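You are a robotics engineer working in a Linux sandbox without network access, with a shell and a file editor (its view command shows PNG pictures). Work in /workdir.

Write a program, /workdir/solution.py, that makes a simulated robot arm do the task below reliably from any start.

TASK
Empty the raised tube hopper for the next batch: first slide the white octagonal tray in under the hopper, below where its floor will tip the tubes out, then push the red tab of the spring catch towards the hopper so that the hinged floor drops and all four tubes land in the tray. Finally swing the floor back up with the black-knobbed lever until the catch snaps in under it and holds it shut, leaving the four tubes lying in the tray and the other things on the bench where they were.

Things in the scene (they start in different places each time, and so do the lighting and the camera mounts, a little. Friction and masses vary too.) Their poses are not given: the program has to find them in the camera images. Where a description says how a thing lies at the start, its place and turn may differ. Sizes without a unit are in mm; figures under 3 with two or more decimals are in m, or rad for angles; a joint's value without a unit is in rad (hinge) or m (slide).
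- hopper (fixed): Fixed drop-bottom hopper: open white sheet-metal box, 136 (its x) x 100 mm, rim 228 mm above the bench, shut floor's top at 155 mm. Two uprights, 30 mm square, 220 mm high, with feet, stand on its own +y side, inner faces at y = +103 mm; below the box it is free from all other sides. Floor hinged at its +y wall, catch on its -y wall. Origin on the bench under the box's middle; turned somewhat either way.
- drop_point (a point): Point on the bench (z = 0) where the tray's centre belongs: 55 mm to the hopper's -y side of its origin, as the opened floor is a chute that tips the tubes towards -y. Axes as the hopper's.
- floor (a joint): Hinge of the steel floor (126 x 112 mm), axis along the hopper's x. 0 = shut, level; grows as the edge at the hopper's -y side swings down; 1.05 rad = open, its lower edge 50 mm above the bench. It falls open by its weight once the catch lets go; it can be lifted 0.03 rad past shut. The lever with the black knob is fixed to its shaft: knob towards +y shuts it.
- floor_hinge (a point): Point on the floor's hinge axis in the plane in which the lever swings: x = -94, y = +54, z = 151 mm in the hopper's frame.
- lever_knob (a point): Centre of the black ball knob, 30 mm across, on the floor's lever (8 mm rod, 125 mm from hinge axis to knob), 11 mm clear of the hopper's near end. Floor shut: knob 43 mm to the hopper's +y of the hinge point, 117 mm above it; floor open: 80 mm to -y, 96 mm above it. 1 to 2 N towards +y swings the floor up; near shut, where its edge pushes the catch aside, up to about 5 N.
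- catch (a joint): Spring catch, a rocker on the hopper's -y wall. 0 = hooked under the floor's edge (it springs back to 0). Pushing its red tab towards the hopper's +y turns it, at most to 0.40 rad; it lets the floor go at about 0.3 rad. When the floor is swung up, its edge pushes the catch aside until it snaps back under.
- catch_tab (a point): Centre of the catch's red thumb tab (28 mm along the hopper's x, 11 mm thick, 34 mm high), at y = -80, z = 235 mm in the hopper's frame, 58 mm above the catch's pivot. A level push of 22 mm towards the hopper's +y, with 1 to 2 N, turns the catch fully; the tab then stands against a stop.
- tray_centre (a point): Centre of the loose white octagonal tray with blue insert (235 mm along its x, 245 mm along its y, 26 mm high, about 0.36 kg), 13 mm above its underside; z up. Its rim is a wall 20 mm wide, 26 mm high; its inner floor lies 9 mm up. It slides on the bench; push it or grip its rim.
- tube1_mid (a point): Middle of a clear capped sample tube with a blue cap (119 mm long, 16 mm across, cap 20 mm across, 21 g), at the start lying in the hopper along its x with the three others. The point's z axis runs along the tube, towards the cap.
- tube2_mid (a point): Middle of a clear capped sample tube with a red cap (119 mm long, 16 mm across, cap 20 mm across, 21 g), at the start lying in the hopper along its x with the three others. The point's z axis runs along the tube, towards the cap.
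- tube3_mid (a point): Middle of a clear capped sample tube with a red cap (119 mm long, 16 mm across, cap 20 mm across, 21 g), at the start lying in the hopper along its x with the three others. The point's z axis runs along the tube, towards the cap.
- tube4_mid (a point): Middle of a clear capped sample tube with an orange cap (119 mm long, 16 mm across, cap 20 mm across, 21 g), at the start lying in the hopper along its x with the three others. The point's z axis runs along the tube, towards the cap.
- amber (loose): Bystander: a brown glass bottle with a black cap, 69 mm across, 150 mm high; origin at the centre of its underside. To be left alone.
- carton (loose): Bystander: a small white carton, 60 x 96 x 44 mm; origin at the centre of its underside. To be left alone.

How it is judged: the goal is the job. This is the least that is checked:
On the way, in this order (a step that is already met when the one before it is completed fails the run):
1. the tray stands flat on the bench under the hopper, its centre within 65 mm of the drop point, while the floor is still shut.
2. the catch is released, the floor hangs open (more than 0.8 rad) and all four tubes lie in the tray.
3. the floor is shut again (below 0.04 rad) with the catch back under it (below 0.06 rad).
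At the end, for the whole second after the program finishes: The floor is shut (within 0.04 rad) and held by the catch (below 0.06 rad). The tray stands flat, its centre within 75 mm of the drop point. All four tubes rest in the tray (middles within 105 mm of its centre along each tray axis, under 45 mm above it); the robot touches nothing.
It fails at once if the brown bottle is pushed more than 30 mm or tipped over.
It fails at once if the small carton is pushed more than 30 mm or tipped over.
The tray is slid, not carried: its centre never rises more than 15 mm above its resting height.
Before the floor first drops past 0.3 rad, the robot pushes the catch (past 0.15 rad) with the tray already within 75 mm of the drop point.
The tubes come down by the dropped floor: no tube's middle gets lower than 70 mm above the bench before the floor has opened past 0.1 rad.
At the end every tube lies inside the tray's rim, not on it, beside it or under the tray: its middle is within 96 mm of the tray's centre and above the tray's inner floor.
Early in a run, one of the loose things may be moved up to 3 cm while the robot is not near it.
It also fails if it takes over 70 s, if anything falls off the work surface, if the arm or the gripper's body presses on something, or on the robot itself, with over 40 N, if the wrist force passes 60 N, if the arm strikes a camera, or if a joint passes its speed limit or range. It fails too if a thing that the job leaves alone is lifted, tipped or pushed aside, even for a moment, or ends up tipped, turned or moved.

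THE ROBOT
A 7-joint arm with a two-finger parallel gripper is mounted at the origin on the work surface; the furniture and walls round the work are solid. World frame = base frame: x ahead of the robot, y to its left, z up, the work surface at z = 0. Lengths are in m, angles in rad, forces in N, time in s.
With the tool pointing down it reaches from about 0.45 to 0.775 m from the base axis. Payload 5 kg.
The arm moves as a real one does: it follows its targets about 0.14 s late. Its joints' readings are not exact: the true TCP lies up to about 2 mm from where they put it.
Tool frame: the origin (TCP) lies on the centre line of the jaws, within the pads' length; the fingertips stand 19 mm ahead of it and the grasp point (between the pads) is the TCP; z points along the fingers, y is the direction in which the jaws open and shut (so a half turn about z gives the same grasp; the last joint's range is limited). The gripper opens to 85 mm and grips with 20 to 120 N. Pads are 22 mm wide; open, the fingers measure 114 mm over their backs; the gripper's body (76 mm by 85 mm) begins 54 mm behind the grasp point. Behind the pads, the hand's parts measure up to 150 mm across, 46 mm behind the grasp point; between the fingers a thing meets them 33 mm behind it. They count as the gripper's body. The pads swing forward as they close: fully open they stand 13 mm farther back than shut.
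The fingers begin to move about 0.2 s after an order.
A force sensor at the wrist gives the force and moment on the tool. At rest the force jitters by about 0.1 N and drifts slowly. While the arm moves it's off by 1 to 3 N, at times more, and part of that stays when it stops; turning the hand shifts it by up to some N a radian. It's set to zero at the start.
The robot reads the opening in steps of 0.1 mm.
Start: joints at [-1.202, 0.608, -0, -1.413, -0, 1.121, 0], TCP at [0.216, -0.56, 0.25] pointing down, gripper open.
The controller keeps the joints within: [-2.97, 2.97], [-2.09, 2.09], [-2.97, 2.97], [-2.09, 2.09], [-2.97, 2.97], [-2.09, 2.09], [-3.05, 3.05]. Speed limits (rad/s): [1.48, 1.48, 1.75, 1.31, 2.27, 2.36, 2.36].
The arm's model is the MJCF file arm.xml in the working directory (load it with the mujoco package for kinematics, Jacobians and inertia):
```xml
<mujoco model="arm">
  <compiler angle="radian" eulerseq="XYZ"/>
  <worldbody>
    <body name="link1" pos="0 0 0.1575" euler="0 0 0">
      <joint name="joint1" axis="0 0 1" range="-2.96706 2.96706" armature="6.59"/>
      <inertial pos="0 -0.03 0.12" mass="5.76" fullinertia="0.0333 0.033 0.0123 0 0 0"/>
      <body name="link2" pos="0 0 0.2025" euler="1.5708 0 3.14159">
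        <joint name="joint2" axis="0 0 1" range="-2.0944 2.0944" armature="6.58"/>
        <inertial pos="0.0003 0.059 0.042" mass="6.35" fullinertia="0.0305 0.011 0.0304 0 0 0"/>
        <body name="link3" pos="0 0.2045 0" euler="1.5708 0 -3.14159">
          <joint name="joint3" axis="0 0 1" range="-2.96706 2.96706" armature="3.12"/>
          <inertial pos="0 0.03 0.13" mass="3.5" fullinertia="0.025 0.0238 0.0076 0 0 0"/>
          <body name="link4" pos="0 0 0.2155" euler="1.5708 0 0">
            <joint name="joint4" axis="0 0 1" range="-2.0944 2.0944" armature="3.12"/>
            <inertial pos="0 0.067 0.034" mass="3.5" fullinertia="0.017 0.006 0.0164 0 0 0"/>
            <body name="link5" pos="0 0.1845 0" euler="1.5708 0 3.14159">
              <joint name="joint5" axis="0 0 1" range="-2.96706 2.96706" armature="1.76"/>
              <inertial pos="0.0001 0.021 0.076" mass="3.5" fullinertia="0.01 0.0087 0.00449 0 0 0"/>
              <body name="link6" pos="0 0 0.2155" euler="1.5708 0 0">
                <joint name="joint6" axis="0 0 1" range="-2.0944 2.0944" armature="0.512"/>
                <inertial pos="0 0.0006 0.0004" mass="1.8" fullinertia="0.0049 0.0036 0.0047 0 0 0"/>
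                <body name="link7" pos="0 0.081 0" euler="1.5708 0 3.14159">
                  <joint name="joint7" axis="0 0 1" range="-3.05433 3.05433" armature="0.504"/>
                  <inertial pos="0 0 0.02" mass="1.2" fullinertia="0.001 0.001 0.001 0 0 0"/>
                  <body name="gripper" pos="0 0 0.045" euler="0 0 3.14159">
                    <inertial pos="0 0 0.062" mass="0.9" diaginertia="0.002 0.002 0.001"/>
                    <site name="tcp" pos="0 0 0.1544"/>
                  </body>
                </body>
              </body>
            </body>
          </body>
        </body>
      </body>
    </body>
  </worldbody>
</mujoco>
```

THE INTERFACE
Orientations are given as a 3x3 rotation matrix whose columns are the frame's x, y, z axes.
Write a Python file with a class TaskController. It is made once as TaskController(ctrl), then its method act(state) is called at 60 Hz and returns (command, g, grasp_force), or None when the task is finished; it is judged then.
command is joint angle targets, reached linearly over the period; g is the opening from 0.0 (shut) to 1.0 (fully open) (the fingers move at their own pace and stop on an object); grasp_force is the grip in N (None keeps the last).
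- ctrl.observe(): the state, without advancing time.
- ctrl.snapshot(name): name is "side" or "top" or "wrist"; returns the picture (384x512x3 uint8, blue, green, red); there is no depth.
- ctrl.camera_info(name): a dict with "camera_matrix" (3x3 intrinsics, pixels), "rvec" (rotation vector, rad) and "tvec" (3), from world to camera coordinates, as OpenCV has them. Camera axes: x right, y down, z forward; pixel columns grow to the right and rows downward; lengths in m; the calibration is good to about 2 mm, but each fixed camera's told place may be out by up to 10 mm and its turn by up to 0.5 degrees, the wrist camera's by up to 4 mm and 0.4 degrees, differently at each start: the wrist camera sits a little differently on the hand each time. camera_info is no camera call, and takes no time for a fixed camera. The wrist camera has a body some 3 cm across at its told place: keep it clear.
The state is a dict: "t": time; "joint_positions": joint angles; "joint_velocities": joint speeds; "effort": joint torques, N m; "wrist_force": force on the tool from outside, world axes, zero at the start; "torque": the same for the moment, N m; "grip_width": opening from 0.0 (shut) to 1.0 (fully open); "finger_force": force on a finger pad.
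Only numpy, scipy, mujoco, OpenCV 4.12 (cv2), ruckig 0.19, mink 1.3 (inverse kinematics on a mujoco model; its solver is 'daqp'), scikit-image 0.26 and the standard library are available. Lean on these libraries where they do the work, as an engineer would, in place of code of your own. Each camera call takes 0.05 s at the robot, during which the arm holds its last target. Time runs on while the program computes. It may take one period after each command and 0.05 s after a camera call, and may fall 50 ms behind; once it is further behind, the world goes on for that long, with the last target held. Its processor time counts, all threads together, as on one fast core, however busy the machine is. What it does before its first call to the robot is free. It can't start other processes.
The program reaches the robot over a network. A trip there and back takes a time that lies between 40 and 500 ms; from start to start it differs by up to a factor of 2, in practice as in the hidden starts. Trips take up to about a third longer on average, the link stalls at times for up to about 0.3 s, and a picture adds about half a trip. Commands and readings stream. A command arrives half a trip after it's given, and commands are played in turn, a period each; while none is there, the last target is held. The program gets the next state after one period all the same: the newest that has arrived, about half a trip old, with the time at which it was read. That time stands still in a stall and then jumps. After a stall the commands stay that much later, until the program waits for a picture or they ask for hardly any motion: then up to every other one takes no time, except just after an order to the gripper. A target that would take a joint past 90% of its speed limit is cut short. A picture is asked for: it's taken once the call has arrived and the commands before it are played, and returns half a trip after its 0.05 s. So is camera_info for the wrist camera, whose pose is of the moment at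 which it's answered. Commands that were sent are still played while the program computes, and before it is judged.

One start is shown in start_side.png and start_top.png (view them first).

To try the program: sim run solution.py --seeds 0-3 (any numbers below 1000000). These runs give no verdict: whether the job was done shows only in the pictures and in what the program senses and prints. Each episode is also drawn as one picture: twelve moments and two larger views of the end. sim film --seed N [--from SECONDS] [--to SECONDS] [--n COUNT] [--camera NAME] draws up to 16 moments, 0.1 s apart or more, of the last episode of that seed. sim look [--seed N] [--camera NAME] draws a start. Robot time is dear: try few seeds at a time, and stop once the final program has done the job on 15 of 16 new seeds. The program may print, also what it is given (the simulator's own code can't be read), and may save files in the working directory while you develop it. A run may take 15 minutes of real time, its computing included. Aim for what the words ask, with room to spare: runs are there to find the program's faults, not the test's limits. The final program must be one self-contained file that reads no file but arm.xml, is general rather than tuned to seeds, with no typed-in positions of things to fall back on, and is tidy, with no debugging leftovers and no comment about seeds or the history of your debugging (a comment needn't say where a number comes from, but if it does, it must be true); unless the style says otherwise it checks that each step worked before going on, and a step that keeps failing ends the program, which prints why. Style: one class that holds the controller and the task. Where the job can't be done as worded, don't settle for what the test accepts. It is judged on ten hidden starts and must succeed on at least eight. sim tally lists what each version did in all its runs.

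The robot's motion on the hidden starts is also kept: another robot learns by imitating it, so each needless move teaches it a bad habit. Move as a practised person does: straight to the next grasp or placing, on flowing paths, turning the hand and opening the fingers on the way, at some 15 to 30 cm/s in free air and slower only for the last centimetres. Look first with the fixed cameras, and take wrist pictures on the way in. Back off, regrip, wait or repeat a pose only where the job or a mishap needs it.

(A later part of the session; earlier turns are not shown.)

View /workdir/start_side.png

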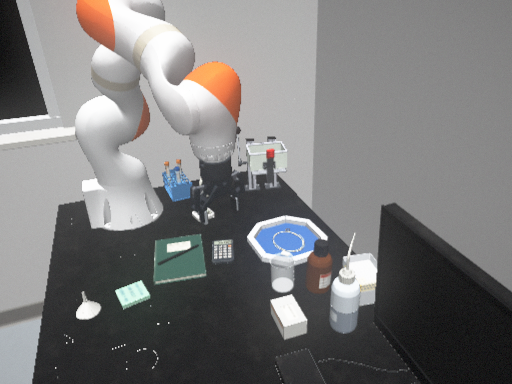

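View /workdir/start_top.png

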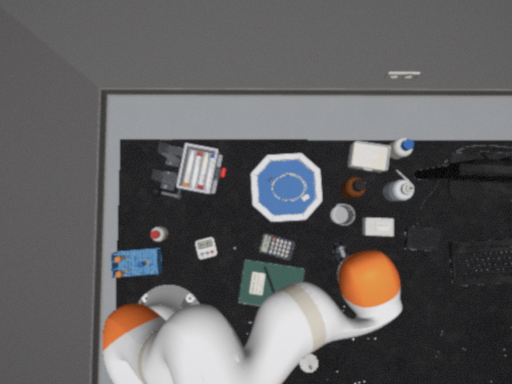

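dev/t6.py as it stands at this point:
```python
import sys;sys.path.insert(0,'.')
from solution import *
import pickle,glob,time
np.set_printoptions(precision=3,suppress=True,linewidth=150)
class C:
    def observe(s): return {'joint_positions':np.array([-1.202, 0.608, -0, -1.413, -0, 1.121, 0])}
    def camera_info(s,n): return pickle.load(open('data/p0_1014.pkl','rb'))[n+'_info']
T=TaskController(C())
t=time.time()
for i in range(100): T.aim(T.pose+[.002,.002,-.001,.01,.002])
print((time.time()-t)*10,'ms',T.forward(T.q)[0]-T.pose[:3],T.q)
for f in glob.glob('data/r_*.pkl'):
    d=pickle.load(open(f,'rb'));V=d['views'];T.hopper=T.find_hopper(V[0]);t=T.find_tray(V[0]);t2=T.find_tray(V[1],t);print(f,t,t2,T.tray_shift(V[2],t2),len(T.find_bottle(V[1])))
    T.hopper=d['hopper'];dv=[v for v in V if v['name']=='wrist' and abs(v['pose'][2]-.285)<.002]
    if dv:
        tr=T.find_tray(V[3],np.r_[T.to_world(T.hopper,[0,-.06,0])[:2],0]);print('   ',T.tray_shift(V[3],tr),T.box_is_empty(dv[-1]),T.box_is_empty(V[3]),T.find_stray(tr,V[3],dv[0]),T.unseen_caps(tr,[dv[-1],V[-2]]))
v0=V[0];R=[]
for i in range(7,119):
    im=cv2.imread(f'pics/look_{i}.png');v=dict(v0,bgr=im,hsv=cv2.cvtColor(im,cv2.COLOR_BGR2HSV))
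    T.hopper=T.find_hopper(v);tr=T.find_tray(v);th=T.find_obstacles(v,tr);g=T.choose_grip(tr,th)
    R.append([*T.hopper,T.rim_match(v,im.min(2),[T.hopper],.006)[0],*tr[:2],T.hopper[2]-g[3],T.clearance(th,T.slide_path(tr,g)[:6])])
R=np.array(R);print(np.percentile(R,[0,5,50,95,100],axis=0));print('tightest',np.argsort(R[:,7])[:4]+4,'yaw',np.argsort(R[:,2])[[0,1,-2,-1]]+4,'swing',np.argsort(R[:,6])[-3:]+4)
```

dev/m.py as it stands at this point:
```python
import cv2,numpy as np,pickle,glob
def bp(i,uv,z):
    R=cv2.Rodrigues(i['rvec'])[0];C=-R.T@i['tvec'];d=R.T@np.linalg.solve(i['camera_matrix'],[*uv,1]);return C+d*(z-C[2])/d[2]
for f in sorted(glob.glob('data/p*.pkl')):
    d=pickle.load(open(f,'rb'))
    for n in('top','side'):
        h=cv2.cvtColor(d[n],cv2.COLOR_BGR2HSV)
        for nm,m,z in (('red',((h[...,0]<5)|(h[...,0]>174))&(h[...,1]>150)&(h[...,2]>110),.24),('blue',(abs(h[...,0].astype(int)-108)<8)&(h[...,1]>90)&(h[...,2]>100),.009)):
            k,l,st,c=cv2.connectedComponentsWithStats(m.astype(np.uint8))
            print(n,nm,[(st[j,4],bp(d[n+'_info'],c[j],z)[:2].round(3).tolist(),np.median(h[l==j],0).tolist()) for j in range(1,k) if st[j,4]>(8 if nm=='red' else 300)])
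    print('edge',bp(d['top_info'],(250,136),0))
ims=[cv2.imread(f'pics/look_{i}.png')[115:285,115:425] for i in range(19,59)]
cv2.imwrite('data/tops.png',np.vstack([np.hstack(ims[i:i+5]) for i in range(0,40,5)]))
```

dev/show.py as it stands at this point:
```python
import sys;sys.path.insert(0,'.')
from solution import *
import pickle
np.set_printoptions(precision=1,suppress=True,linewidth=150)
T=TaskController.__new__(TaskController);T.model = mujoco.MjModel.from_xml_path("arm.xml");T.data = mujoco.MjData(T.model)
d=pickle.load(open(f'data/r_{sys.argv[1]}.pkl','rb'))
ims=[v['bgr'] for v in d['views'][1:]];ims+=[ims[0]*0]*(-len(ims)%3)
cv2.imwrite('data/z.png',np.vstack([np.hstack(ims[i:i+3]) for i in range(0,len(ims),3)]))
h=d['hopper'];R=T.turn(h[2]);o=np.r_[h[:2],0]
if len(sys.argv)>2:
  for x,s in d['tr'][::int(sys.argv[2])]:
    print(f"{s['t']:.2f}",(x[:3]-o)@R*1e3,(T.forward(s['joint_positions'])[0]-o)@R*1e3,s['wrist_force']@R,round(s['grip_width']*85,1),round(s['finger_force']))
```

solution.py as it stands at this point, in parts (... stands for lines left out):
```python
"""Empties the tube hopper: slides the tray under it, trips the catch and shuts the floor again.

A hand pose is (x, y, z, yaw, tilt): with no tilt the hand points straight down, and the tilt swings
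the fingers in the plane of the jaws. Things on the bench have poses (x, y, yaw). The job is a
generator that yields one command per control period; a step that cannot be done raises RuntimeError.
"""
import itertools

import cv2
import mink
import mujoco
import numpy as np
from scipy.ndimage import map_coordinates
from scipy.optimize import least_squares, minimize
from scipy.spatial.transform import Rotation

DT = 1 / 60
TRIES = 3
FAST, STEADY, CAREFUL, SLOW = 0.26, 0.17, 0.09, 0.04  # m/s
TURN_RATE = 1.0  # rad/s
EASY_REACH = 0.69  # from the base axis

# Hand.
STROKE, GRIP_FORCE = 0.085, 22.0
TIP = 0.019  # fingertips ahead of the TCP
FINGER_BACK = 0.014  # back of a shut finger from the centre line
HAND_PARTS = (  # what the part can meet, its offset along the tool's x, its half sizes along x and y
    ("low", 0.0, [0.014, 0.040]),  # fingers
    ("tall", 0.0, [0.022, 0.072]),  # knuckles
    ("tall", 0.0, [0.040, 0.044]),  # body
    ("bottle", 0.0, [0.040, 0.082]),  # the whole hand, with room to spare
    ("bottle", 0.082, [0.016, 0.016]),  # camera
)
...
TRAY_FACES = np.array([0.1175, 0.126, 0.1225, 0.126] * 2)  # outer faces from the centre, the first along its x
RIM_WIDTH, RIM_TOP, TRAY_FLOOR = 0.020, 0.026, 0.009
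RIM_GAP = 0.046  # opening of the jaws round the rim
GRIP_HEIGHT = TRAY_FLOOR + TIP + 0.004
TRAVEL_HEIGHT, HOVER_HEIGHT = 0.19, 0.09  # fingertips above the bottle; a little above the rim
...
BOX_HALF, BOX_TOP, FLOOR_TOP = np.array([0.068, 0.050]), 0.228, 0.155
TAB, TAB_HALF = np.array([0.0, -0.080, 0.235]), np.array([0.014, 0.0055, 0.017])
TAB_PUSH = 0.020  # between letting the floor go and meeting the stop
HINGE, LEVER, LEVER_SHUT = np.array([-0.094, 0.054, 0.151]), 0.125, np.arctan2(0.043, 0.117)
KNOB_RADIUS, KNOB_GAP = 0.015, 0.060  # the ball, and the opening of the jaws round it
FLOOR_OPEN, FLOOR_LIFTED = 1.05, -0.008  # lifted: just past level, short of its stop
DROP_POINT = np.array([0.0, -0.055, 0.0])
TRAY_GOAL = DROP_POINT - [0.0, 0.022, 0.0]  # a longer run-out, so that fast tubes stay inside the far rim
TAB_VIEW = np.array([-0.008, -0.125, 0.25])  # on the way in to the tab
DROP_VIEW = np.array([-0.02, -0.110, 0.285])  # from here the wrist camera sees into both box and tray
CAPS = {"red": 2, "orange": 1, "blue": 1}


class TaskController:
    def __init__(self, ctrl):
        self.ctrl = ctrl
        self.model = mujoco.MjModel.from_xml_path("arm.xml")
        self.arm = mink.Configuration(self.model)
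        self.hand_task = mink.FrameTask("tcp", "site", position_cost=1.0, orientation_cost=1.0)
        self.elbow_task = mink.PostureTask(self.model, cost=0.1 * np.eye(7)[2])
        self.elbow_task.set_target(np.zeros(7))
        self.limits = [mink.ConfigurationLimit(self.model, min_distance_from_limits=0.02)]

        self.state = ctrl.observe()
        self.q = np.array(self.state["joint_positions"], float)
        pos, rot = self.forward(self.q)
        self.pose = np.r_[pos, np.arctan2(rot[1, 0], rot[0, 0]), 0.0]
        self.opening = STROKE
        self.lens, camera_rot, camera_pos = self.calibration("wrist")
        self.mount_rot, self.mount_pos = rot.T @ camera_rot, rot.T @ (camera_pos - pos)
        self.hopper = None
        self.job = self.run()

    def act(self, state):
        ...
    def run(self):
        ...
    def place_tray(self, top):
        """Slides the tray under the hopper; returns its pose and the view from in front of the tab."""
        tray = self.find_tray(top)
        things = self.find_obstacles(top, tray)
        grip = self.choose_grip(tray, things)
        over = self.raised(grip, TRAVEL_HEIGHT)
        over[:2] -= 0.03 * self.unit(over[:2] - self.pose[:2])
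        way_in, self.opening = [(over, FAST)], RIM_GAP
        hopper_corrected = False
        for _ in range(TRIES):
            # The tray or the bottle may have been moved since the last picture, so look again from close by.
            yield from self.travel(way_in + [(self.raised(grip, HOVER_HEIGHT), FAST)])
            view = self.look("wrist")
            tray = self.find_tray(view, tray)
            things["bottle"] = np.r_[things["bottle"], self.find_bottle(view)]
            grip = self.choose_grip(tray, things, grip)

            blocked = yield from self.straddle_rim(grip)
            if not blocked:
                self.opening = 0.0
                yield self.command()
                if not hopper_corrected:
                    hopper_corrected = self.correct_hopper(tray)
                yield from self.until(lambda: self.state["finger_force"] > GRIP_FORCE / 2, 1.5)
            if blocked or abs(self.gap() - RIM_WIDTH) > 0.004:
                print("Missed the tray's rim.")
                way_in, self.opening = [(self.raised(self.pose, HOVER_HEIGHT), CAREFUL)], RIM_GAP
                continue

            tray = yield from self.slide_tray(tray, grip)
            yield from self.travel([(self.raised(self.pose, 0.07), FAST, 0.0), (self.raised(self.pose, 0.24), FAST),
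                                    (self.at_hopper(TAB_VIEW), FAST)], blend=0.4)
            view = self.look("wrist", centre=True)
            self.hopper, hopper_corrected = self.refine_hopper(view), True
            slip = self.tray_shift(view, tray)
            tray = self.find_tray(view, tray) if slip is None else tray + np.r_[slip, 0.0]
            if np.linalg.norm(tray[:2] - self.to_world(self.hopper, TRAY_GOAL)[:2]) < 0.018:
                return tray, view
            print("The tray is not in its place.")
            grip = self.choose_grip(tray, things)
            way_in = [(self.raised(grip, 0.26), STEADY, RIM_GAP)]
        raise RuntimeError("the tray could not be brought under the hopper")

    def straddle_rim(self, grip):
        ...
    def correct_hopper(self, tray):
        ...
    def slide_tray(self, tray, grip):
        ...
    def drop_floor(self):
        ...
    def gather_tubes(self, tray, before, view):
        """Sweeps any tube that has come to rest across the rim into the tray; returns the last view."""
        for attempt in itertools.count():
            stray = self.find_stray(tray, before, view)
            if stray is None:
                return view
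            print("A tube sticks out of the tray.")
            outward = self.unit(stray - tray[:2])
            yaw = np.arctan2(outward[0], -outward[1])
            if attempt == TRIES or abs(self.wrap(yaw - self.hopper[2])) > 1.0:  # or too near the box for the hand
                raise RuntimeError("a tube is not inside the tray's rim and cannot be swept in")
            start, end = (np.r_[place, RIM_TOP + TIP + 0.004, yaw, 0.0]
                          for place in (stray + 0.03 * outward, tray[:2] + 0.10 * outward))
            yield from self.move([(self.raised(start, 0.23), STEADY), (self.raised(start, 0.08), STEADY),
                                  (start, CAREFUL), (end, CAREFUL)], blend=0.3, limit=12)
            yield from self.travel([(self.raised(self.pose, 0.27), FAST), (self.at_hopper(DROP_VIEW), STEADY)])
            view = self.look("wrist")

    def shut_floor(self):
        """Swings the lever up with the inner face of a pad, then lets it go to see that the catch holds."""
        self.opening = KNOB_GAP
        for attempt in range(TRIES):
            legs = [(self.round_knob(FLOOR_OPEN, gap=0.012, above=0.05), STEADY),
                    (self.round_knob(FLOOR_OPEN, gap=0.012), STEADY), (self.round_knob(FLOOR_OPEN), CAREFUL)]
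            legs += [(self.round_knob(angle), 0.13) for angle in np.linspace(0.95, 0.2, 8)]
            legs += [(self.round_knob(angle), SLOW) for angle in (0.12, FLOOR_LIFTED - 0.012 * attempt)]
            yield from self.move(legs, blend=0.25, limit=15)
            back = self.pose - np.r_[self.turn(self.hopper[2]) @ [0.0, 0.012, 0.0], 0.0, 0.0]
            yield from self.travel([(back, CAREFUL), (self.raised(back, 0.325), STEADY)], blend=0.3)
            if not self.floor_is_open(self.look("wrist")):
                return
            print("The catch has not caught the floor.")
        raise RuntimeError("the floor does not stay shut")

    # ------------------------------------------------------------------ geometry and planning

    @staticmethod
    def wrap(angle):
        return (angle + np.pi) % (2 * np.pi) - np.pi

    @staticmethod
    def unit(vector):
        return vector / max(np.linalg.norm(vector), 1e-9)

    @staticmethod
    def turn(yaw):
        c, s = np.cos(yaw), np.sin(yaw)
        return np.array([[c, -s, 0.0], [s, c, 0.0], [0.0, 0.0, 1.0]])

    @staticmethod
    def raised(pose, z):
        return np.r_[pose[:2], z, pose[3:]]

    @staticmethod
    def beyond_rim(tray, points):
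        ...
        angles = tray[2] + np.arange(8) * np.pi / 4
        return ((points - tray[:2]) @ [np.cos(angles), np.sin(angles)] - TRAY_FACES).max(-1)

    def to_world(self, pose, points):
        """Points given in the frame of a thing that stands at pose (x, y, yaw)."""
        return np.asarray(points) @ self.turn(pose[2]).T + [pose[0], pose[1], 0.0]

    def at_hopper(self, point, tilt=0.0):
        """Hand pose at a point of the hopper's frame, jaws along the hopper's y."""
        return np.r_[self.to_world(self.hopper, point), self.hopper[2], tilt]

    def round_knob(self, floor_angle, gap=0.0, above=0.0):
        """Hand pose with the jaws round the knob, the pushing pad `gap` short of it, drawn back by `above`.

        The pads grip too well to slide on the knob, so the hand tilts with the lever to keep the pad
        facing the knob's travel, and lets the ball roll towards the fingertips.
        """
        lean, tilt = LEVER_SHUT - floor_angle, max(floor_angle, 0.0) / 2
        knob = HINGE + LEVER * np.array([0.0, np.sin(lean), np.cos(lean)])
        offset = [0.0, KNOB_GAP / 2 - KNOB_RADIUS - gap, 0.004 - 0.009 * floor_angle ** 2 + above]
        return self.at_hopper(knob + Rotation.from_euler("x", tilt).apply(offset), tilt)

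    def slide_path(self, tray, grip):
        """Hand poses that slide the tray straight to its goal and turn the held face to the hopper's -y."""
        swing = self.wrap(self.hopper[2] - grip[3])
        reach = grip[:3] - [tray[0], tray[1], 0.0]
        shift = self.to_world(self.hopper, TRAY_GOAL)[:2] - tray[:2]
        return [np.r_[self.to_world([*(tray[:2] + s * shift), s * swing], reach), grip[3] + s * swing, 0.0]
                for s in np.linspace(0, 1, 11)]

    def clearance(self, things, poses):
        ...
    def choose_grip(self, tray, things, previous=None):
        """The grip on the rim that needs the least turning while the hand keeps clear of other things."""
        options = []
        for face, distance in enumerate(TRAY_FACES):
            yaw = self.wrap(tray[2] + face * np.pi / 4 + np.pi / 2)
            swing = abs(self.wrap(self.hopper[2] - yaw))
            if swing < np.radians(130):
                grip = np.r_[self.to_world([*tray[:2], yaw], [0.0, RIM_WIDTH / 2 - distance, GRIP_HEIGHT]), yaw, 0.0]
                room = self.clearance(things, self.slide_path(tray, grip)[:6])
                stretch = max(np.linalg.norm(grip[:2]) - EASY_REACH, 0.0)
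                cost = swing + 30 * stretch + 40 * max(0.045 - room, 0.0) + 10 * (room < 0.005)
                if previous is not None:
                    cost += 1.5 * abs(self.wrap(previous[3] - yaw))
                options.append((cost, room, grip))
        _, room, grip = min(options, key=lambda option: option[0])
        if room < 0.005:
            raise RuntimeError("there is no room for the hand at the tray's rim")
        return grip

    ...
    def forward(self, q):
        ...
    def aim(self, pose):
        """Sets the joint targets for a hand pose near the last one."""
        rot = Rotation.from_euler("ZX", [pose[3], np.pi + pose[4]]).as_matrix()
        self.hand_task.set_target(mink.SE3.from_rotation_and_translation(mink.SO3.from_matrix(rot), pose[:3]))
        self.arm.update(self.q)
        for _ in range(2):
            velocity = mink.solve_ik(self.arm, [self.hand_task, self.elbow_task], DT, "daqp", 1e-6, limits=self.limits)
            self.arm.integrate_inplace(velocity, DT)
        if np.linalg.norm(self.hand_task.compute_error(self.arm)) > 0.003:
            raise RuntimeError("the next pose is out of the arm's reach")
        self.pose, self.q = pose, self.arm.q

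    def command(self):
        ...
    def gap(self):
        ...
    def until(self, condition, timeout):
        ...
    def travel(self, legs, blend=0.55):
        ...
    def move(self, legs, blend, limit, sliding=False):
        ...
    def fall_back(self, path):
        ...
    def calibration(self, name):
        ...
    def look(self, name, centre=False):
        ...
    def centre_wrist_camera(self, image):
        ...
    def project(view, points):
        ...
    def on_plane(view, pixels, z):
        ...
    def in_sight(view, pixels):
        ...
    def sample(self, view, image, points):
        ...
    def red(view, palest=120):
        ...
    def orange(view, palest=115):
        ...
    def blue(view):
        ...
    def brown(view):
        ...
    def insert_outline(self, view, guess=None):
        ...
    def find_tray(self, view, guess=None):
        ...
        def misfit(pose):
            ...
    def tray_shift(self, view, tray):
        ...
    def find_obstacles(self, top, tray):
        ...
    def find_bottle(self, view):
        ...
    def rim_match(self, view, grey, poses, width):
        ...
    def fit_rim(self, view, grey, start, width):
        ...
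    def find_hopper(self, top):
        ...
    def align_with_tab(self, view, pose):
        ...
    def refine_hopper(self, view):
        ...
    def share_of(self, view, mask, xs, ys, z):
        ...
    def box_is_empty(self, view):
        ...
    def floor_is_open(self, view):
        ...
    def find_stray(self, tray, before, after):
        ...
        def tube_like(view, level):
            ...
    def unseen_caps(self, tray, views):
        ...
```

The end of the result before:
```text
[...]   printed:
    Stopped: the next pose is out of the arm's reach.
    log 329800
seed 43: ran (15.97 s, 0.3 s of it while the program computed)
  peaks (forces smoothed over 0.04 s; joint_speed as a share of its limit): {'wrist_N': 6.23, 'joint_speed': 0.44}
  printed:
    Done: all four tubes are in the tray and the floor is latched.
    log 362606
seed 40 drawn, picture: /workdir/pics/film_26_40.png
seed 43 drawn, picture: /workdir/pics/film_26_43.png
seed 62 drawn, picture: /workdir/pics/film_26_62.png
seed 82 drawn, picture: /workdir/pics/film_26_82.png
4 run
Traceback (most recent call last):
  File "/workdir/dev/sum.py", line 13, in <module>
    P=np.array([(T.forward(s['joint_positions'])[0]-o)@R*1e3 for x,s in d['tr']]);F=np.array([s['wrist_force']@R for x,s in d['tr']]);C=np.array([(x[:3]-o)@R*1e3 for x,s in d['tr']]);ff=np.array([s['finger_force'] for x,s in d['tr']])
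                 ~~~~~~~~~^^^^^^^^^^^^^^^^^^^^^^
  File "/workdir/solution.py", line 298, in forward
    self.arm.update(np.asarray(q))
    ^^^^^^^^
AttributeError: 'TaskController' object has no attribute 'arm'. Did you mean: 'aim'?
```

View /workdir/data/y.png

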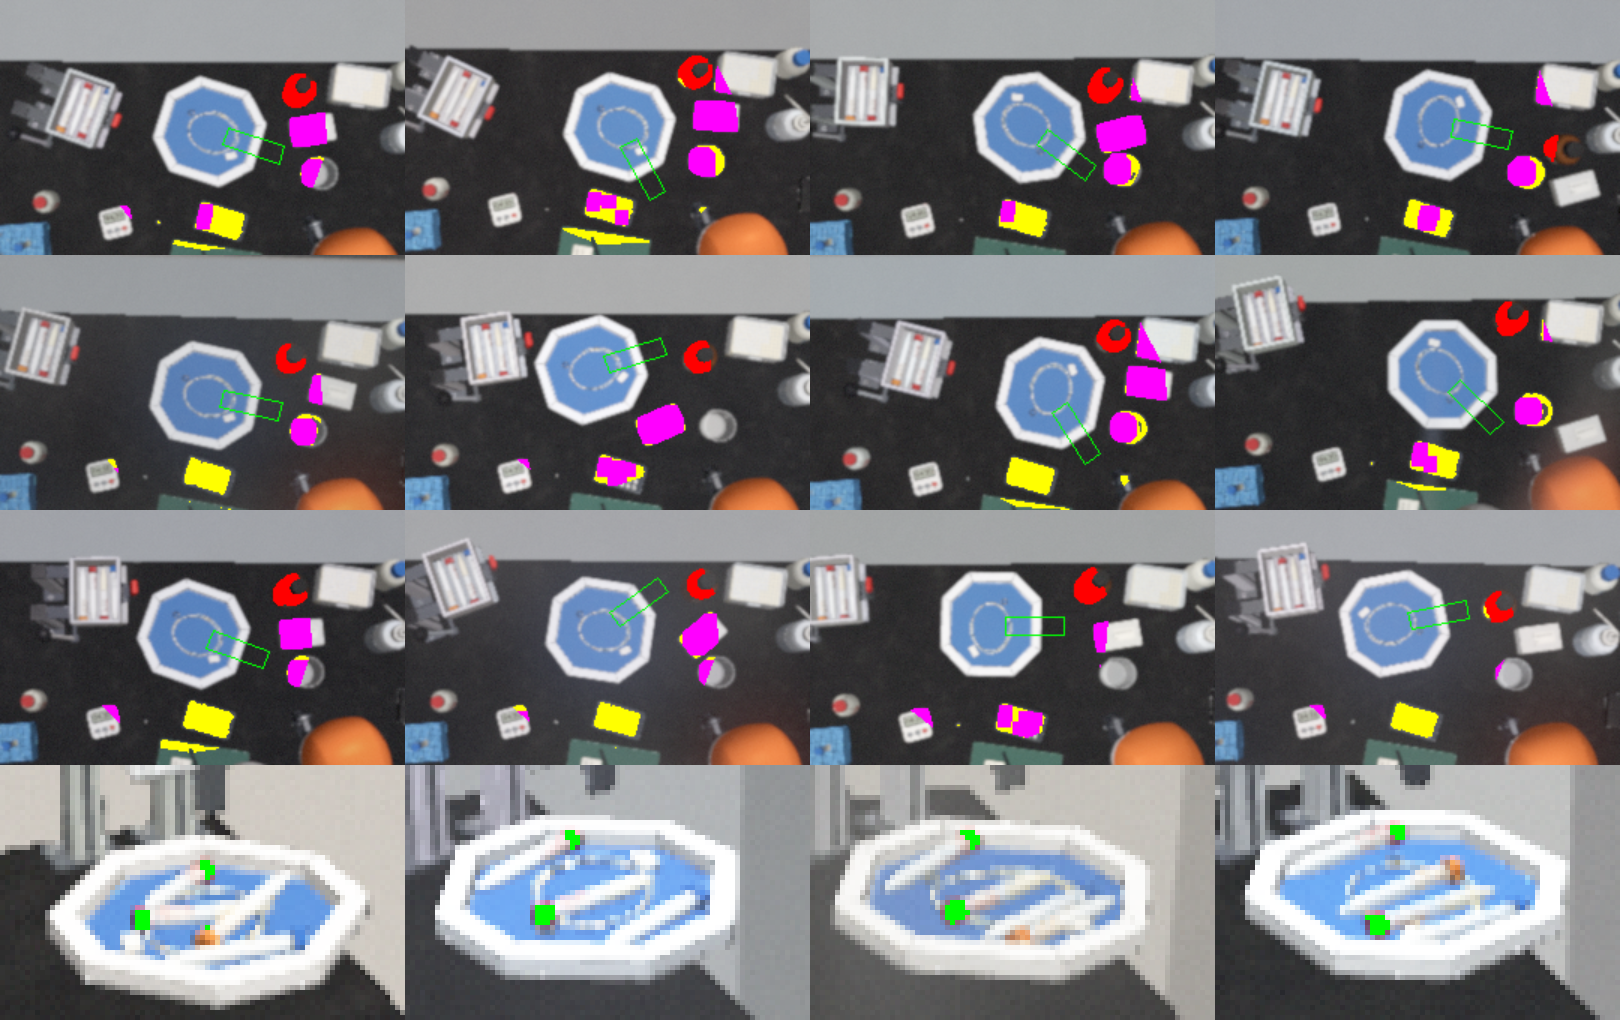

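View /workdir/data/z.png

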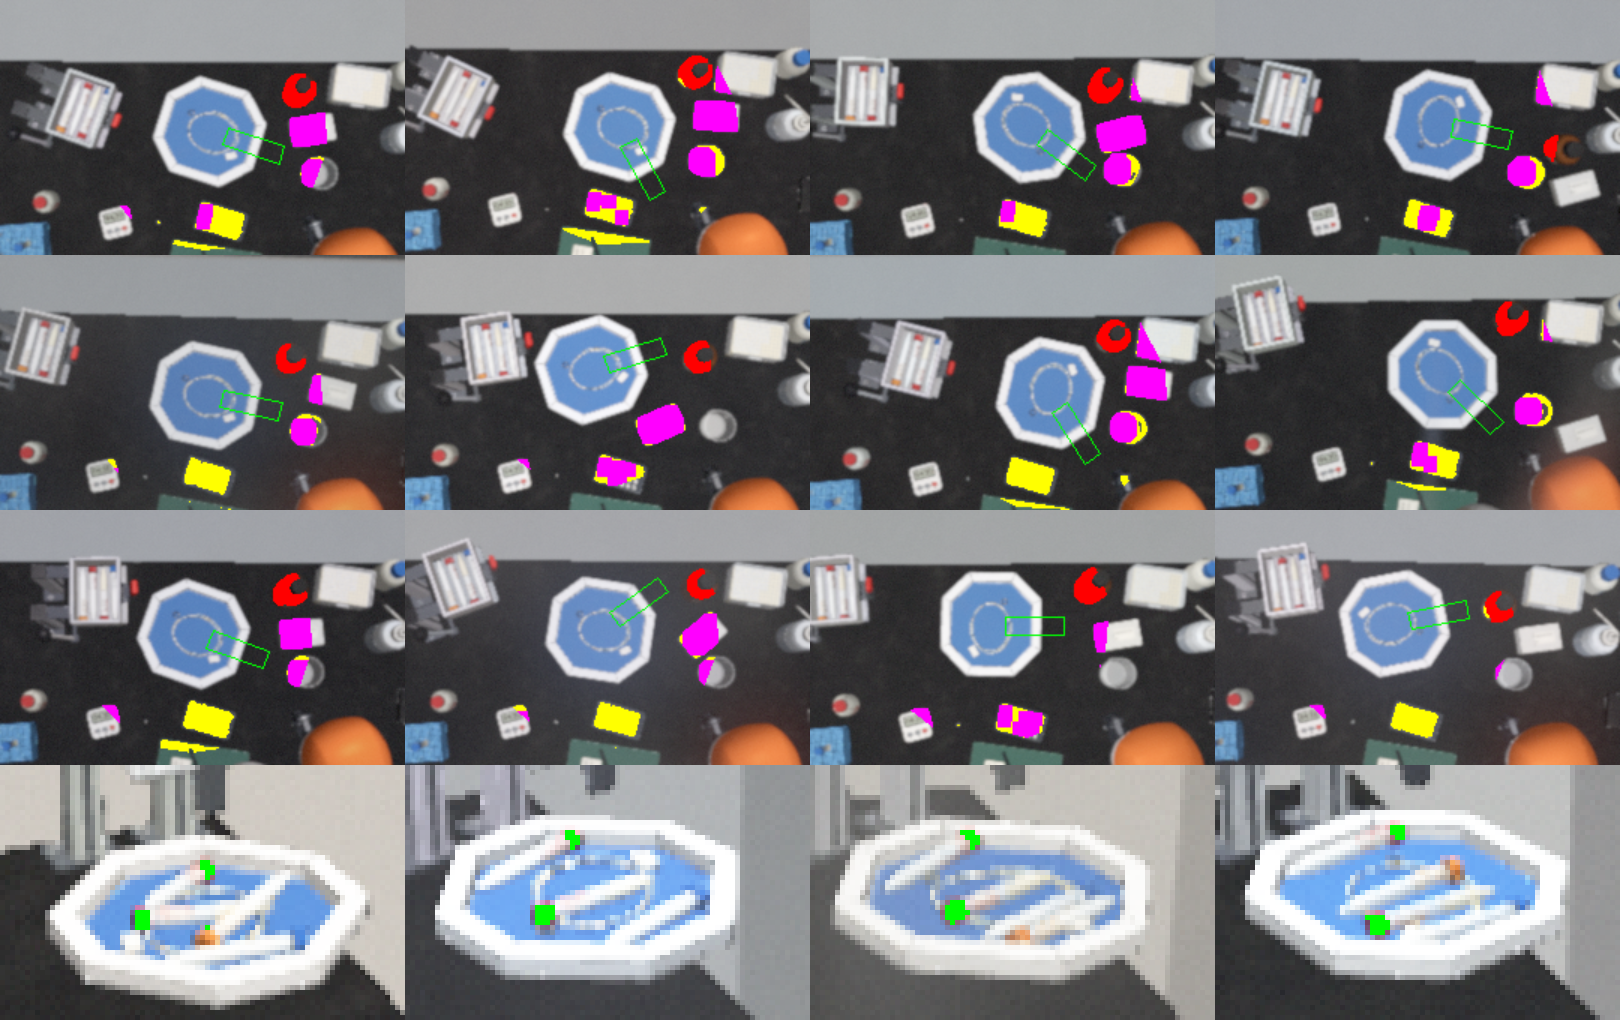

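```bash
cd /workdir; python - <<'E'
s=open('solution.py').read()
def sub(a,b):
    global s
    assert a in s,a
    s=s.replace(a,b)
def rep(a,b,new):
    global s
    i=s.index(a);j=s.index(b,i);s=s[:i]+new+s[j:]
rep('A hand pose is','"""\nimport','''A hand pose is (x, y, z, yaw, tilt, lean). With no tilt or lean the hand points straight down; the tilt
swings the fingers in the plane of the jaws, the lean across it. Things on the bench have poses
(x, y, yaw). The job is a generator that yields one command per control period; a step that cannot be
done raises RuntimeError.
''')
sub('np.r_[pos, np.arctan2(rot[1, 0], rot[0, 0]), 0.0]','self.upright(pos, np.arctan2(rot[1, 0], rot[0, 0]))')
sub('np.r_[place, RIM_TOP + TIP + 0.004, yaw, 0.0]','self.upright([*place, RIM_TOP + TIP + 0.004], yaw)')
sub('[0.0, 0.012, 0.0], 0.0, 0.0]','[0.0, 0.012, 0.0], np.zeros(3)]')
sub('''    @staticmethod
    def raised(''','''    @staticmethod
    def upright(point, yaw):
        return np.r_[point, yaw, 0.0, 0.0]

    @staticmethod
    def hand_axes(pose):
        return Rotation.from_euler("ZXY", [pose[3], np.pi + pose[4], -pose[5]]).as_matrix()

    @staticmethod
    def raised(''')
sub('def at_hopper(self, point, tilt=0.0):','def at_hopper(self, point):')
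sub('np.r_[self.to_world(self.hopper, point), self.hopper[2], tilt]','self.upright(self.to_world(self.hopper, point), self.hopper[2])')
rep('        facing the knob\'s travel','    def slide_path','''        facing the knob's travel, and lets the ball roll towards the fingertips. Close to the base it
        also leans away, as the elbow folds no further.
        """
        lever, tilt = LEVER_SHUT - floor_angle, max(floor_angle, 0.0) / 2
        pose = self.at_hopper(HINGE + LEVER * np.array([0.0, np.sin(lever), np.cos(lever)]))
        pose[4] = tilt
        wrist = pose[:3] - WRIST_LENGTH * self.hand_axes(pose)[:, 2]
        pose[5] = max(EASY_FOLD - np.linalg.norm(wrist - SHOULDER), 0.0) / 0.2
        ball = [0.0, KNOB_GAP / 2 - KNOB_RADIUS - gap, 0.004 - 0.009 * floor_angle ** 2 + above]  # in the hand's frame
        pose[:3] -= self.hand_axes(pose) @ ball
        return pose

''')
sub('[np.r_[self.to_world([*(tray[:2] + s * shift), s * swing], reach), grip[3] + s * swing, 0.0]','[self.upright(self.to_world([*(tray[:2] + s * shift), s * swing], reach), grip[3] + s * swing)')
sub('np.r_[self.to_world([*tray[:2], yaw], [0.0, RIM_WIDTH / 2 - distance, GRIP_HEIGHT]), yaw, 0.0]','self.upright(self.to_world([*tray[:2], yaw], [0.0, RIM_WIDTH / 2 - distance, GRIP_HEIGHT]), yaw)')
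sub('''        rot = Rotation.from_euler("ZX", [pose[3], np.pi + pose[4]]).as_matrix()
        self.hand_task.set_target(mink.SE3.from_rotation_and_translation(mink.SO3.from_matrix(rot), pose[:3]))''','''        rot = mink.SO3.from_matrix(self.hand_axes(pose))
        self.hand_task.set_target(mink.SE3.from_rotation_and_translation(rot, pose[:3]))''')
sub('''EASY_REACH = 0.69  # from the base axis
''','''
# Arm.
SHOULDER, WRIST_LENGTH = np.array([0.0, 0.0, 0.36]), 0.28  # the wrist's centre lies this far behind the TCP
EASY_REACH = 0.69  # TCP from the base axis
EASY_FOLD = 0.45  # wrist from the shoulder
''')
open('solution.py','w').write(s)
E
sed -i 's/T.data = mujoco.MjData(T.model)/T.arm = mink.Configuration(T.model)/' dev/sum.py dev/show.py
cat > dev/t8.py <<'E'
exec(open('dev/t6.py').read().split('t=time.time()')[0])
v0=pickle.load(open('data/r_329800.pkl','rb'))['views'][0];R=[]
for i in range(7,119):
    T=TaskController(C());T.state['wrist_force']=np.zeros(3)
    im=cv2.imread(f'pics/look_{i}.png');v=dict(v0,bgr=im.copy(),hsv=cv2.cvtColor(im,cv2.COLOR_BGR2HSV))
    T.hopper=T.find_hopper(v);tr=T.find_tray(v);g=T.choose_grip(tr,T.find_obstacles(v,tr))
    T.look=lambda *a,**k:None;T.box_is_empty=lambda v:True;T.floor_is_open=lambda v:False
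    ph=[lambda:T.travel([(T.raised(g,.19),FAST),(T.raised(g,.09),FAST),(g,CAREFUL)]),lambda:T.travel([(p,STEADY) for p in T.slide_path(tr,g)]),lambda:T.travel([(T.raised(T.pose,.24),FAST),(T.at_hopper(TAB_VIEW),FAST)],.4),T.drop_floor,T.shut_floor]
    try: Q=[np.array([c[0] for c in p()]) for p in ph]
    except RuntimeError as e: print(i-3,e,T.hopper,T.pose);continue
    A=np.concatenate(Q);R.append([*[np.abs(q[:,3]).max() for q in Q],np.abs(A[:,5]).max(),np.abs(A[:,6]).max(),(np.abs(np.diff(A,axis=0))*60/[1.48,1.48,1.75,1.31,2.27,2.36,2.36]).max(),T.round_knob(1.05)[5],*T.hopper])
print(np.percentile(R,[0,50,95,100],axis=0))
T.hopper=np.array([.6,0,0]);print(T.round_knob(1.05,.012,.05),T.round_knob(0))
E
python dev/t8.py; awk 'length>120' solution.py
```

```text
[[ 1.413  1.208  1.261  1.35   1.812  1.155  0.504  0.373  0.     0.465 -0.149 -0.507]
 [ 1.554  1.619  1.594  1.628  1.95   1.312  0.804  0.444  0.     0.522 -0.016  0.112]
 [ 1.717  1.855  1.862  1.838  1.984  1.477  1.757  0.502  0.186  0.566  0.023  0.398]
 [ 1.804  1.987  1.995  1.916  1.991  1.54   2.303  0.535  0.38   0.58   0.038  0.466]]
[ 0.506 -0.046  0.286  0.     0.525  0.   ] [0.506 0.112 0.272 0.    0.    0.   ]
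```

```bash
cd /workdir; cat solution.py dev/hook.py > dev/dbg.py; sim run dev/dbg.py --seeds 40,87 | tee data/out2.txt; python dev/sum.py $(awk '$1=="log"{print $2}' data/out2.txt) 346875 352447 362606
```

View /workdir/data/z.png

```text
seed 40: ran (15.17 s, 0.09 s of it while the program computed)
  peaks (forces smoothed over 0.04 s; joint_speed as a share of its limit): {'wrist_N': 5.73, 'joint_speed': 0.52}
  printed:
    Done: all four tubes are in the tray and the floor is latched.
    log 329800
seed 87: ran (14.53 s, 0.1 s of it while the program computed)
  peaks (forces smoothed over 0.04 s; joint_speed as a share of its limit): {'wrist_N': 5.22, 'joint_speed': 0.49}
  printed:
    Done: all four tubes are in the tray and the floor is latched.
    log 364983
seed 40 drawn, picture: /workdir/pics/film_28_40.png
seed 87 drawn, picture: /workdir/pics/film_28_87.png
2 run
329800 rim Fz -3.8 4.2 Fxy 3.1
  tab end y -79.9 ff max 1.4 dF [-0.9 -2.5  2.8]
  lever 81:0.7 85:1.3 88:1.6 91:1.8 93:2.0 95:2.1 97:2.3 99:2.5 101:1.2 103:0.5 105:0.0 107:0.0 109:0.0 111:0.4 112:0.5 112:0.5 113:0.5 113:0.5 | last 0.5
  rise ptp [3.5 5.  4.8]
364983 rim Fz -3.4 3.7 Fxy 2.4
  tab end y -79.9 ff max 1.4 dF [-0.2 -2.9  3.2]
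  lever 80:0.7 85:0.7 88:1.4 91:1.6 93:1.7 95:1.8 97:1.9 99:2.0 101:1.7 103:1.0 105:0.3 107:0.0 109:0.0 110:0.0 112:0.8 112:0.5 113:0.5 | last 0.5
  rise ptp [2.6 3.8 5.4]
346875 rim Fz -2.8 7.8 Fxy 7.3
  tab end y -80.0 ff max 1.4 dF [ 1.1 -1.5  2.6]
  lever 81:0.7 86:0.7 88:1.4 91:1.5 94:1.7 95:1.7 98:1.9 99:2.0 101:2.2 103:1.7 105:0.8 107:0.2 109:0.0 111:0.0 112:0.0 112:0.0 113:0.5 113:0.4 | last 0.4
  rise ptp [2.6 3.1 4.5]
352447 rim Fz -2.8 3.6 Fxy 8.1
  tab end y -79.9 ff max 1.5 dF [ 0.2 -2.1  4.2]
  lever 81:0.7 85:1.7 88:1.6 91:1.9 93:2.0 95:2.2 97:2.4 99:2.6 101:1.5 103:0.7 105:0.0 107:0.0 109:0.0 110:0.3 112:0.6 112:0.6 113:0.6 113:0.5 | last 0.5
  rise ptp [0.5 1.4 0.8]
362606 rim Fz -1.9 5.8 Fxy 6.0
  tab end y -79.9 ff max 1.4 dF [ 0.  -2.7  3.3]
  lever 81:0.7 85:1.3 88:1.8 91:2.0 93:2.2 95:2.4 97:2.6 99:2.3 101:1.1 103:0.3 105:0.0 107:0.0 109:0.0 110:0.6 112:0.6 112:0.6 113:0.6 113:0.6 | last 0.5
  rise ptp [2.4 4.  4.4]
```

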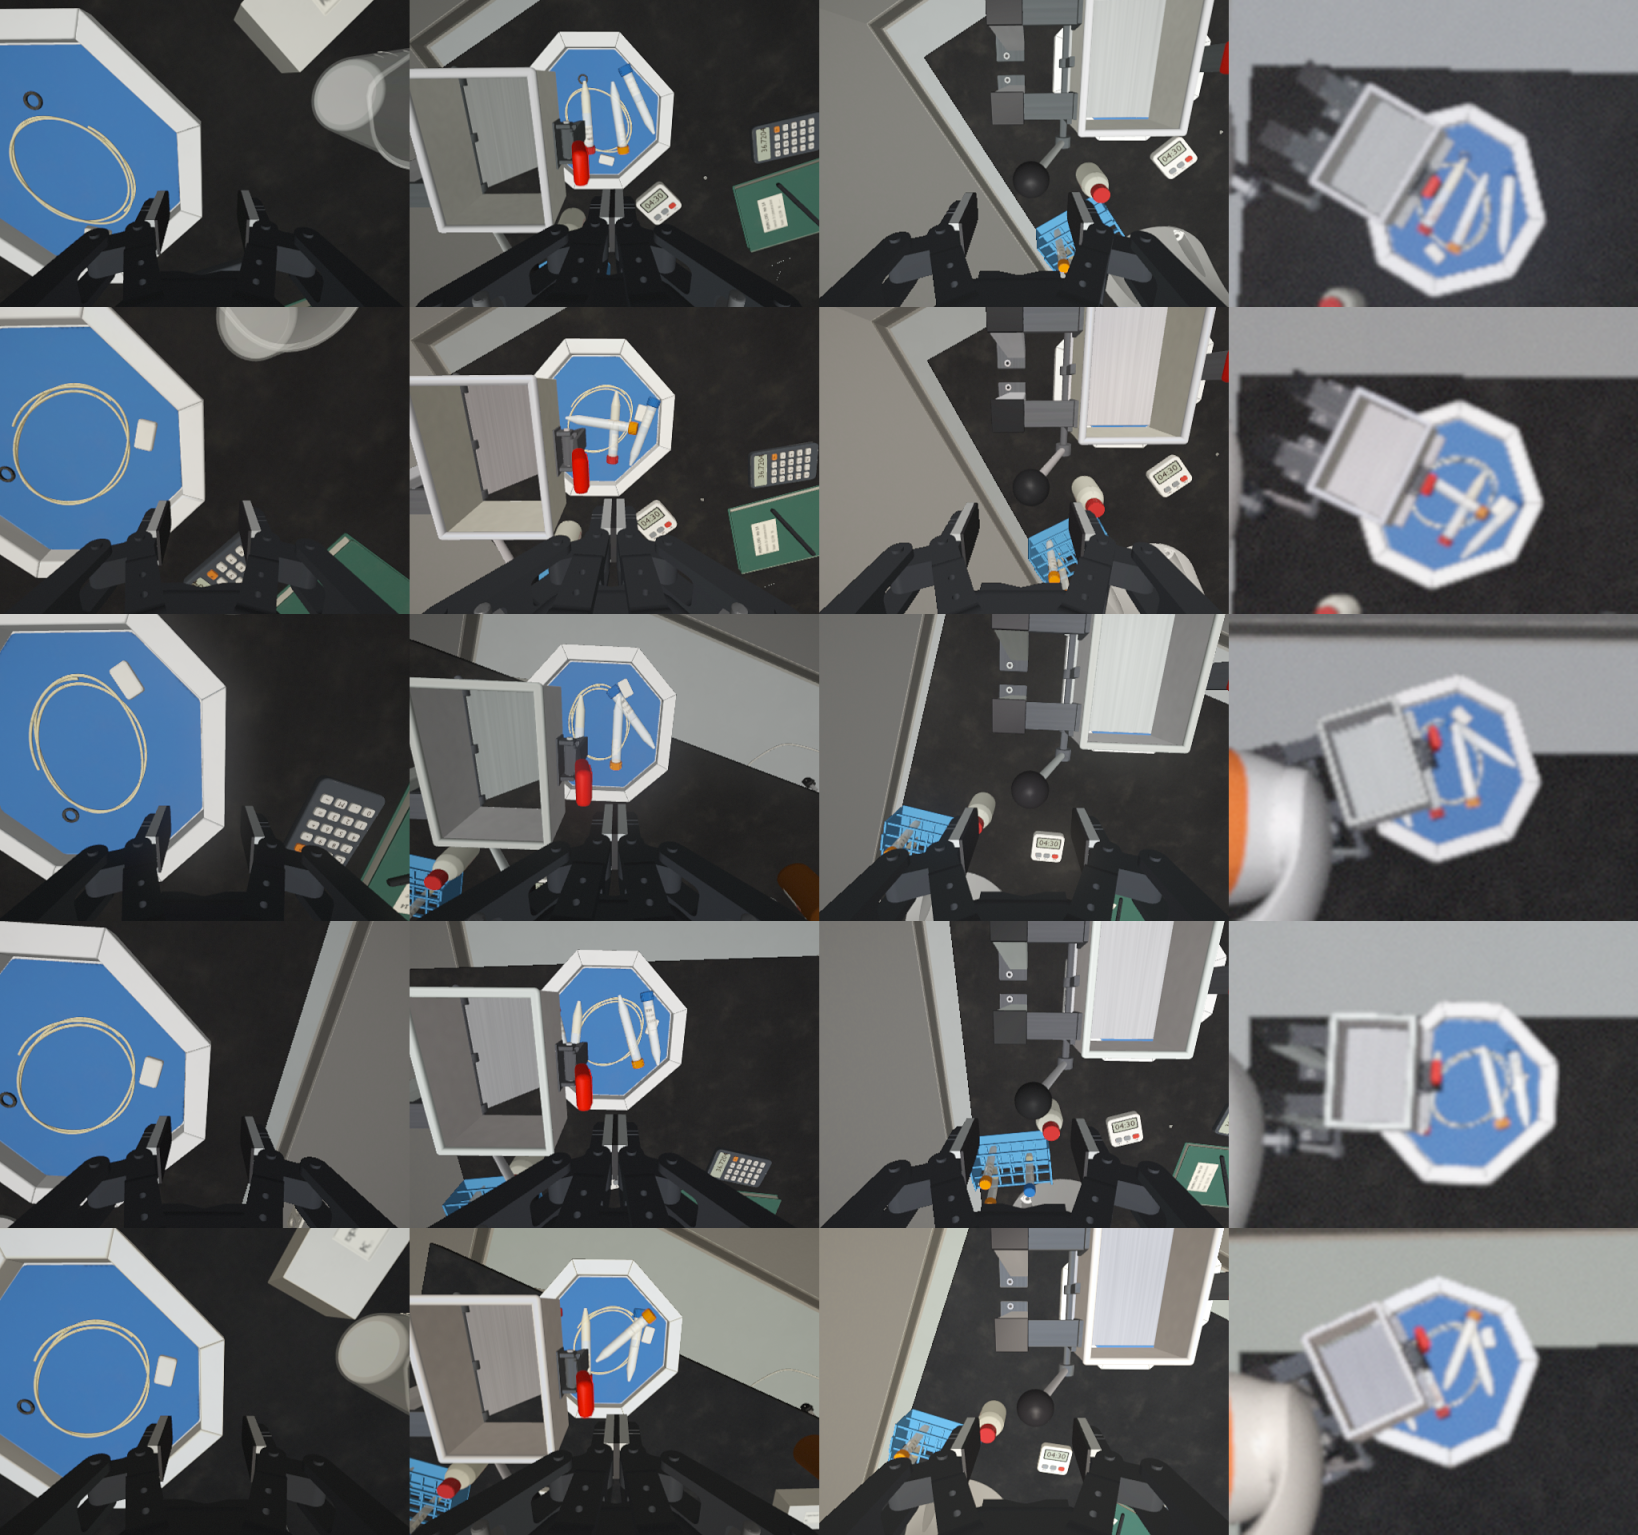

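```bash
cd /workdir; cat > dev/t9.py <<'E'
exec(open('dev/t6.py').read().split('t=time.time()')[0])
for f in glob.glob('data/r_*.pkl'):
    d=pickle.load(open(f,'rb'));V=d['views'];h=d['hopper'];R=T.turn(h[2])[:2,:2]
    tr=T.find_tray(V[3],np.r_[T.to_world(h,[0,-.07,0])[:2],0]);print(f,'tray in hopper',((tr[:2]-h[:2])@R*1e3).round(),'hopper est err',((V[3]['hopper'][:2]-h[:2])@R*1e3).round(),round(V[3]['hopper'][2]-h[2],3))
v0=pickle.load(open('data/r_346314.pkl','rb'))['views'][0];R=[]
for i in range(7,119):
    im=cv2.imread(f'pics/look_{i}.png');v=dict(v0,bgr=im.copy(),hsv=cv2.cvtColor(im,cv2.COLOR_BGR2HSV))
    h=T.hopper=T.find_hopper(v);tr=T.find_tray(v);g=T.choose_grip(tr,T.find_obstacles(v,tr))
    P=T.on_plane(v,np.argwhere(cv2.morphologyEx((v['hsv'][...,2]>150).astype(np.uint8),cv2.MORPH_OPEN,np.ones((2,2))))[:,::-1],.015)
    P=P[(P[:,0]<.56)&(P[:,0]>.2)&(T.beyond_rim(tr,P)>.012)];L=(P-h[:2])@T.turn(h[2])[:2,:2];P=P[(L[:,1]<-.11)|(L[:,0]<-.12)];P=P[P[:,1]<.05]
    goal=T.to_world(h,TRAY_GOAL)[:2];sw=h[2]-g[3]
    c=[T.beyond_rim(np.r_[tr[:2]+s*(goal-tr[:2]),tr[2]+s*sw],P).min() for s in np.linspace(0,1,21)];R.append([i-3,min(c),np.argmin(c),c[0],*tr[:2],*goal])
R=np.array(R);print(R[np.argsort(R[:,1])[:10]])
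E
python dev/t9.py
```

```text
data/r_352447.pkl tray in hopper [  1. -86.] hopper est err [  4. -12.] -0.01
data/r_342688.pkl tray in hopper [  2. -59.] hopper est err [ 6. -2.] -0.023
data/r_329800.pkl tray in hopper [ -2. -69.] hopper est err [-2.  2.] -0.003
data/r_356535.pkl tray in hopper [ -1. -55.] hopper est err [1. 1.] -0.016
data/r_361099.pkl tray in hopper [  1. -67.] hopper est err [3. 1.] -0.009
data/r_352810.pkl tray in hopper [  4. -44.] hopper est err [6. 1.] -0.016
data/r_364983.pkl tray in hopper [ -2. -70.] hopper est err [-1.  3.] 0.002
data/r_362606.pkl tray in hopper [ -2. -78.] hopper est err [ 0. -5.] -0.002
data/r_333958.pkl tray in hopper [ -1. -52.] hopper est err [-2.  5.] -0.002
data/r_346314.pkl tray in hopper [  1. -47.] hopper est err [ 4. -1.] -0.014
data/r_346875.pkl tray in hopper [  1. -76.] hopper est err [ 5. -3.] -0.042
data/r_348136.pkl tray in hopper [  1. -48.] hopper est err [ 4. -2.] -0.006
[[ 18.      0.029   6.      0.036   0.417  -0.245   0.5    -0.113]
 [ 13.      0.037  20.      0.067   0.496  -0.281   0.476  -0.06 ]
 [ 29.      0.037   0.      0.037   0.484  -0.311   0.527  -0.179]
 [ 37.      0.038   0.      0.038   0.429  -0.405   0.555  -0.203]
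 [ 87.      0.041   5.      0.049   0.452  -0.38    0.476  -0.097]
 [ 62.      0.041   0.      0.041   0.451  -0.39    0.517  -0.109]
 [ 11.      0.041   0.      0.041   0.458  -0.396   0.485  -0.195]
 [ 76.      0.042  20.      0.07    0.492  -0.209   0.484  -0.062]
 [113.      0.042   0.      0.042   0.468  -0.361   0.609  -0.152]
 [ 23.      0.042   0.      0.042   0.463  -0.363   0.569  -0.134]]
```

```bash
cd /workdir; sed -i 's/\[0.0, 0.022, 0.0\]  # a longer/[0.0, 0.020, 0.0]  # a longer/; s/TRAY_GOAL)\[:2\]) < 0.018/TRAY_GOAL)[:2]) < 0.016/' solution.py; grep -n "TRAY_GOAL" solution.py; sim run solution.py --seeds 7001-7008
```

```text
55:TRAY_GOAL = DROP_POINT - [0.0, 0.020, 0.0]  # a longer run-out, so that fast tubes stay inside the far rim
140:            if np.linalg.norm(tray[:2] - self.to_world(self.hopper, TRAY_GOAL)[:2]) < 0.016:
284:        shift = self.to_world(self.hopper, TRAY_GOAL)[:2] - tray[:2]
seed 7001: ran (14.48 s, 0.23 s of it while the program computed)
  peaks (forces smoothed over 0.04 s; joint_speed as a share of its limit): {'wrist_N': 5.57, 'joint_speed': 0.44}
  printed:
    The hopper is empty and latched, but these caps cannot be seen in the tray: red.
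seed 7002: ran (14.78 s, 0.12 s of it while the program computed)
  peaks (forces smoothed over 0.04 s; joint_speed as a share of its limit): {'wrist_N': 5.73, 'joint_speed': 0.41}
  printed:
    Done: all four tubes are in the tray and the floor is latched.
seed 7003: ran (14.07 s, 0.31 s of it while the program computed)
  peaks (forces smoothed over 0.04 s; joint_speed as a share of its limit): {'wrist_N': 5.0, 'joint_speed': 0.43}
  printed:
    Done: all four tubes are in the tray and the floor is latched.
seed 7004: ran (14.42 s, 0.17 s of it while the program computed)
  peaks (forces smoothed over 0.04 s; joint_speed as a share of its limit): {'wrist_N': 6.0, 'joint_speed': 0.38}
  printed:
    Done: all four tubes are in the tray and the floor is latched.
seed 7005: ran (14.36 s, 0.11 s of it while the program computed)
  peaks (forces smoothed over 0.04 s; joint_speed as a share of its limit): {'wrist_N': 5.61, 'joint_speed': 0.45}
  printed:
    Done: all four tubes are in the tray and the floor is latched.
seed 7006: ran (15.22 s, 0.13 s of it while the program computed)
  peaks (forces smoothed over 0.04 s; joint_speed as a share of its limit): {'wrist_N': 6.09, 'joint_speed': 0.38}
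  printed:
    Done: all four tubes are in the tray and the floor is latched.
seed 7007: ran (15.45 s, 0.22 s of it while the program computed)
  peaks (forces smoothed over 0.04 s; joint_speed as a share of its limit): {'wrist_N': 5.84, 'joint_speed': 0.43}
  printed:
    Done: all four tubes are in the tray and the floor is latched.
seed 7008: ran (20.23 s, 0.33 s of it while the program computed)
  peaks (forces smoothed over 0.04 s; joint_speed as a share of its limit): {'wrist_N': 5.14, 'joint_speed': 0.42}
  printed:
    A tube sticks out of the tray.
    Done: all four tubes are in the tray and the floor is latched.
seed 7001 drawn, picture: /workdir/pics/film_36_7001.png
seed 7002 drawn, picture: /workdir/pics/film_36_7002.png
seed 7003 drawn, picture: /workdir/pics/film_36_7003.png
seed 7004 drawn, picture: /workdir/pics/film_36_7004.png
seed 7005 drawn, picture: /workdir/pics/film_36_7005.png
seed 7006 drawn, picture: /workdir/pics/film_36_7006.png
seed 7007 drawn, picture: /workdir/pics/film_36_7007.png
seed 7008 drawn, picture: /workdir/pics/film_36_7008.png
8 run
```

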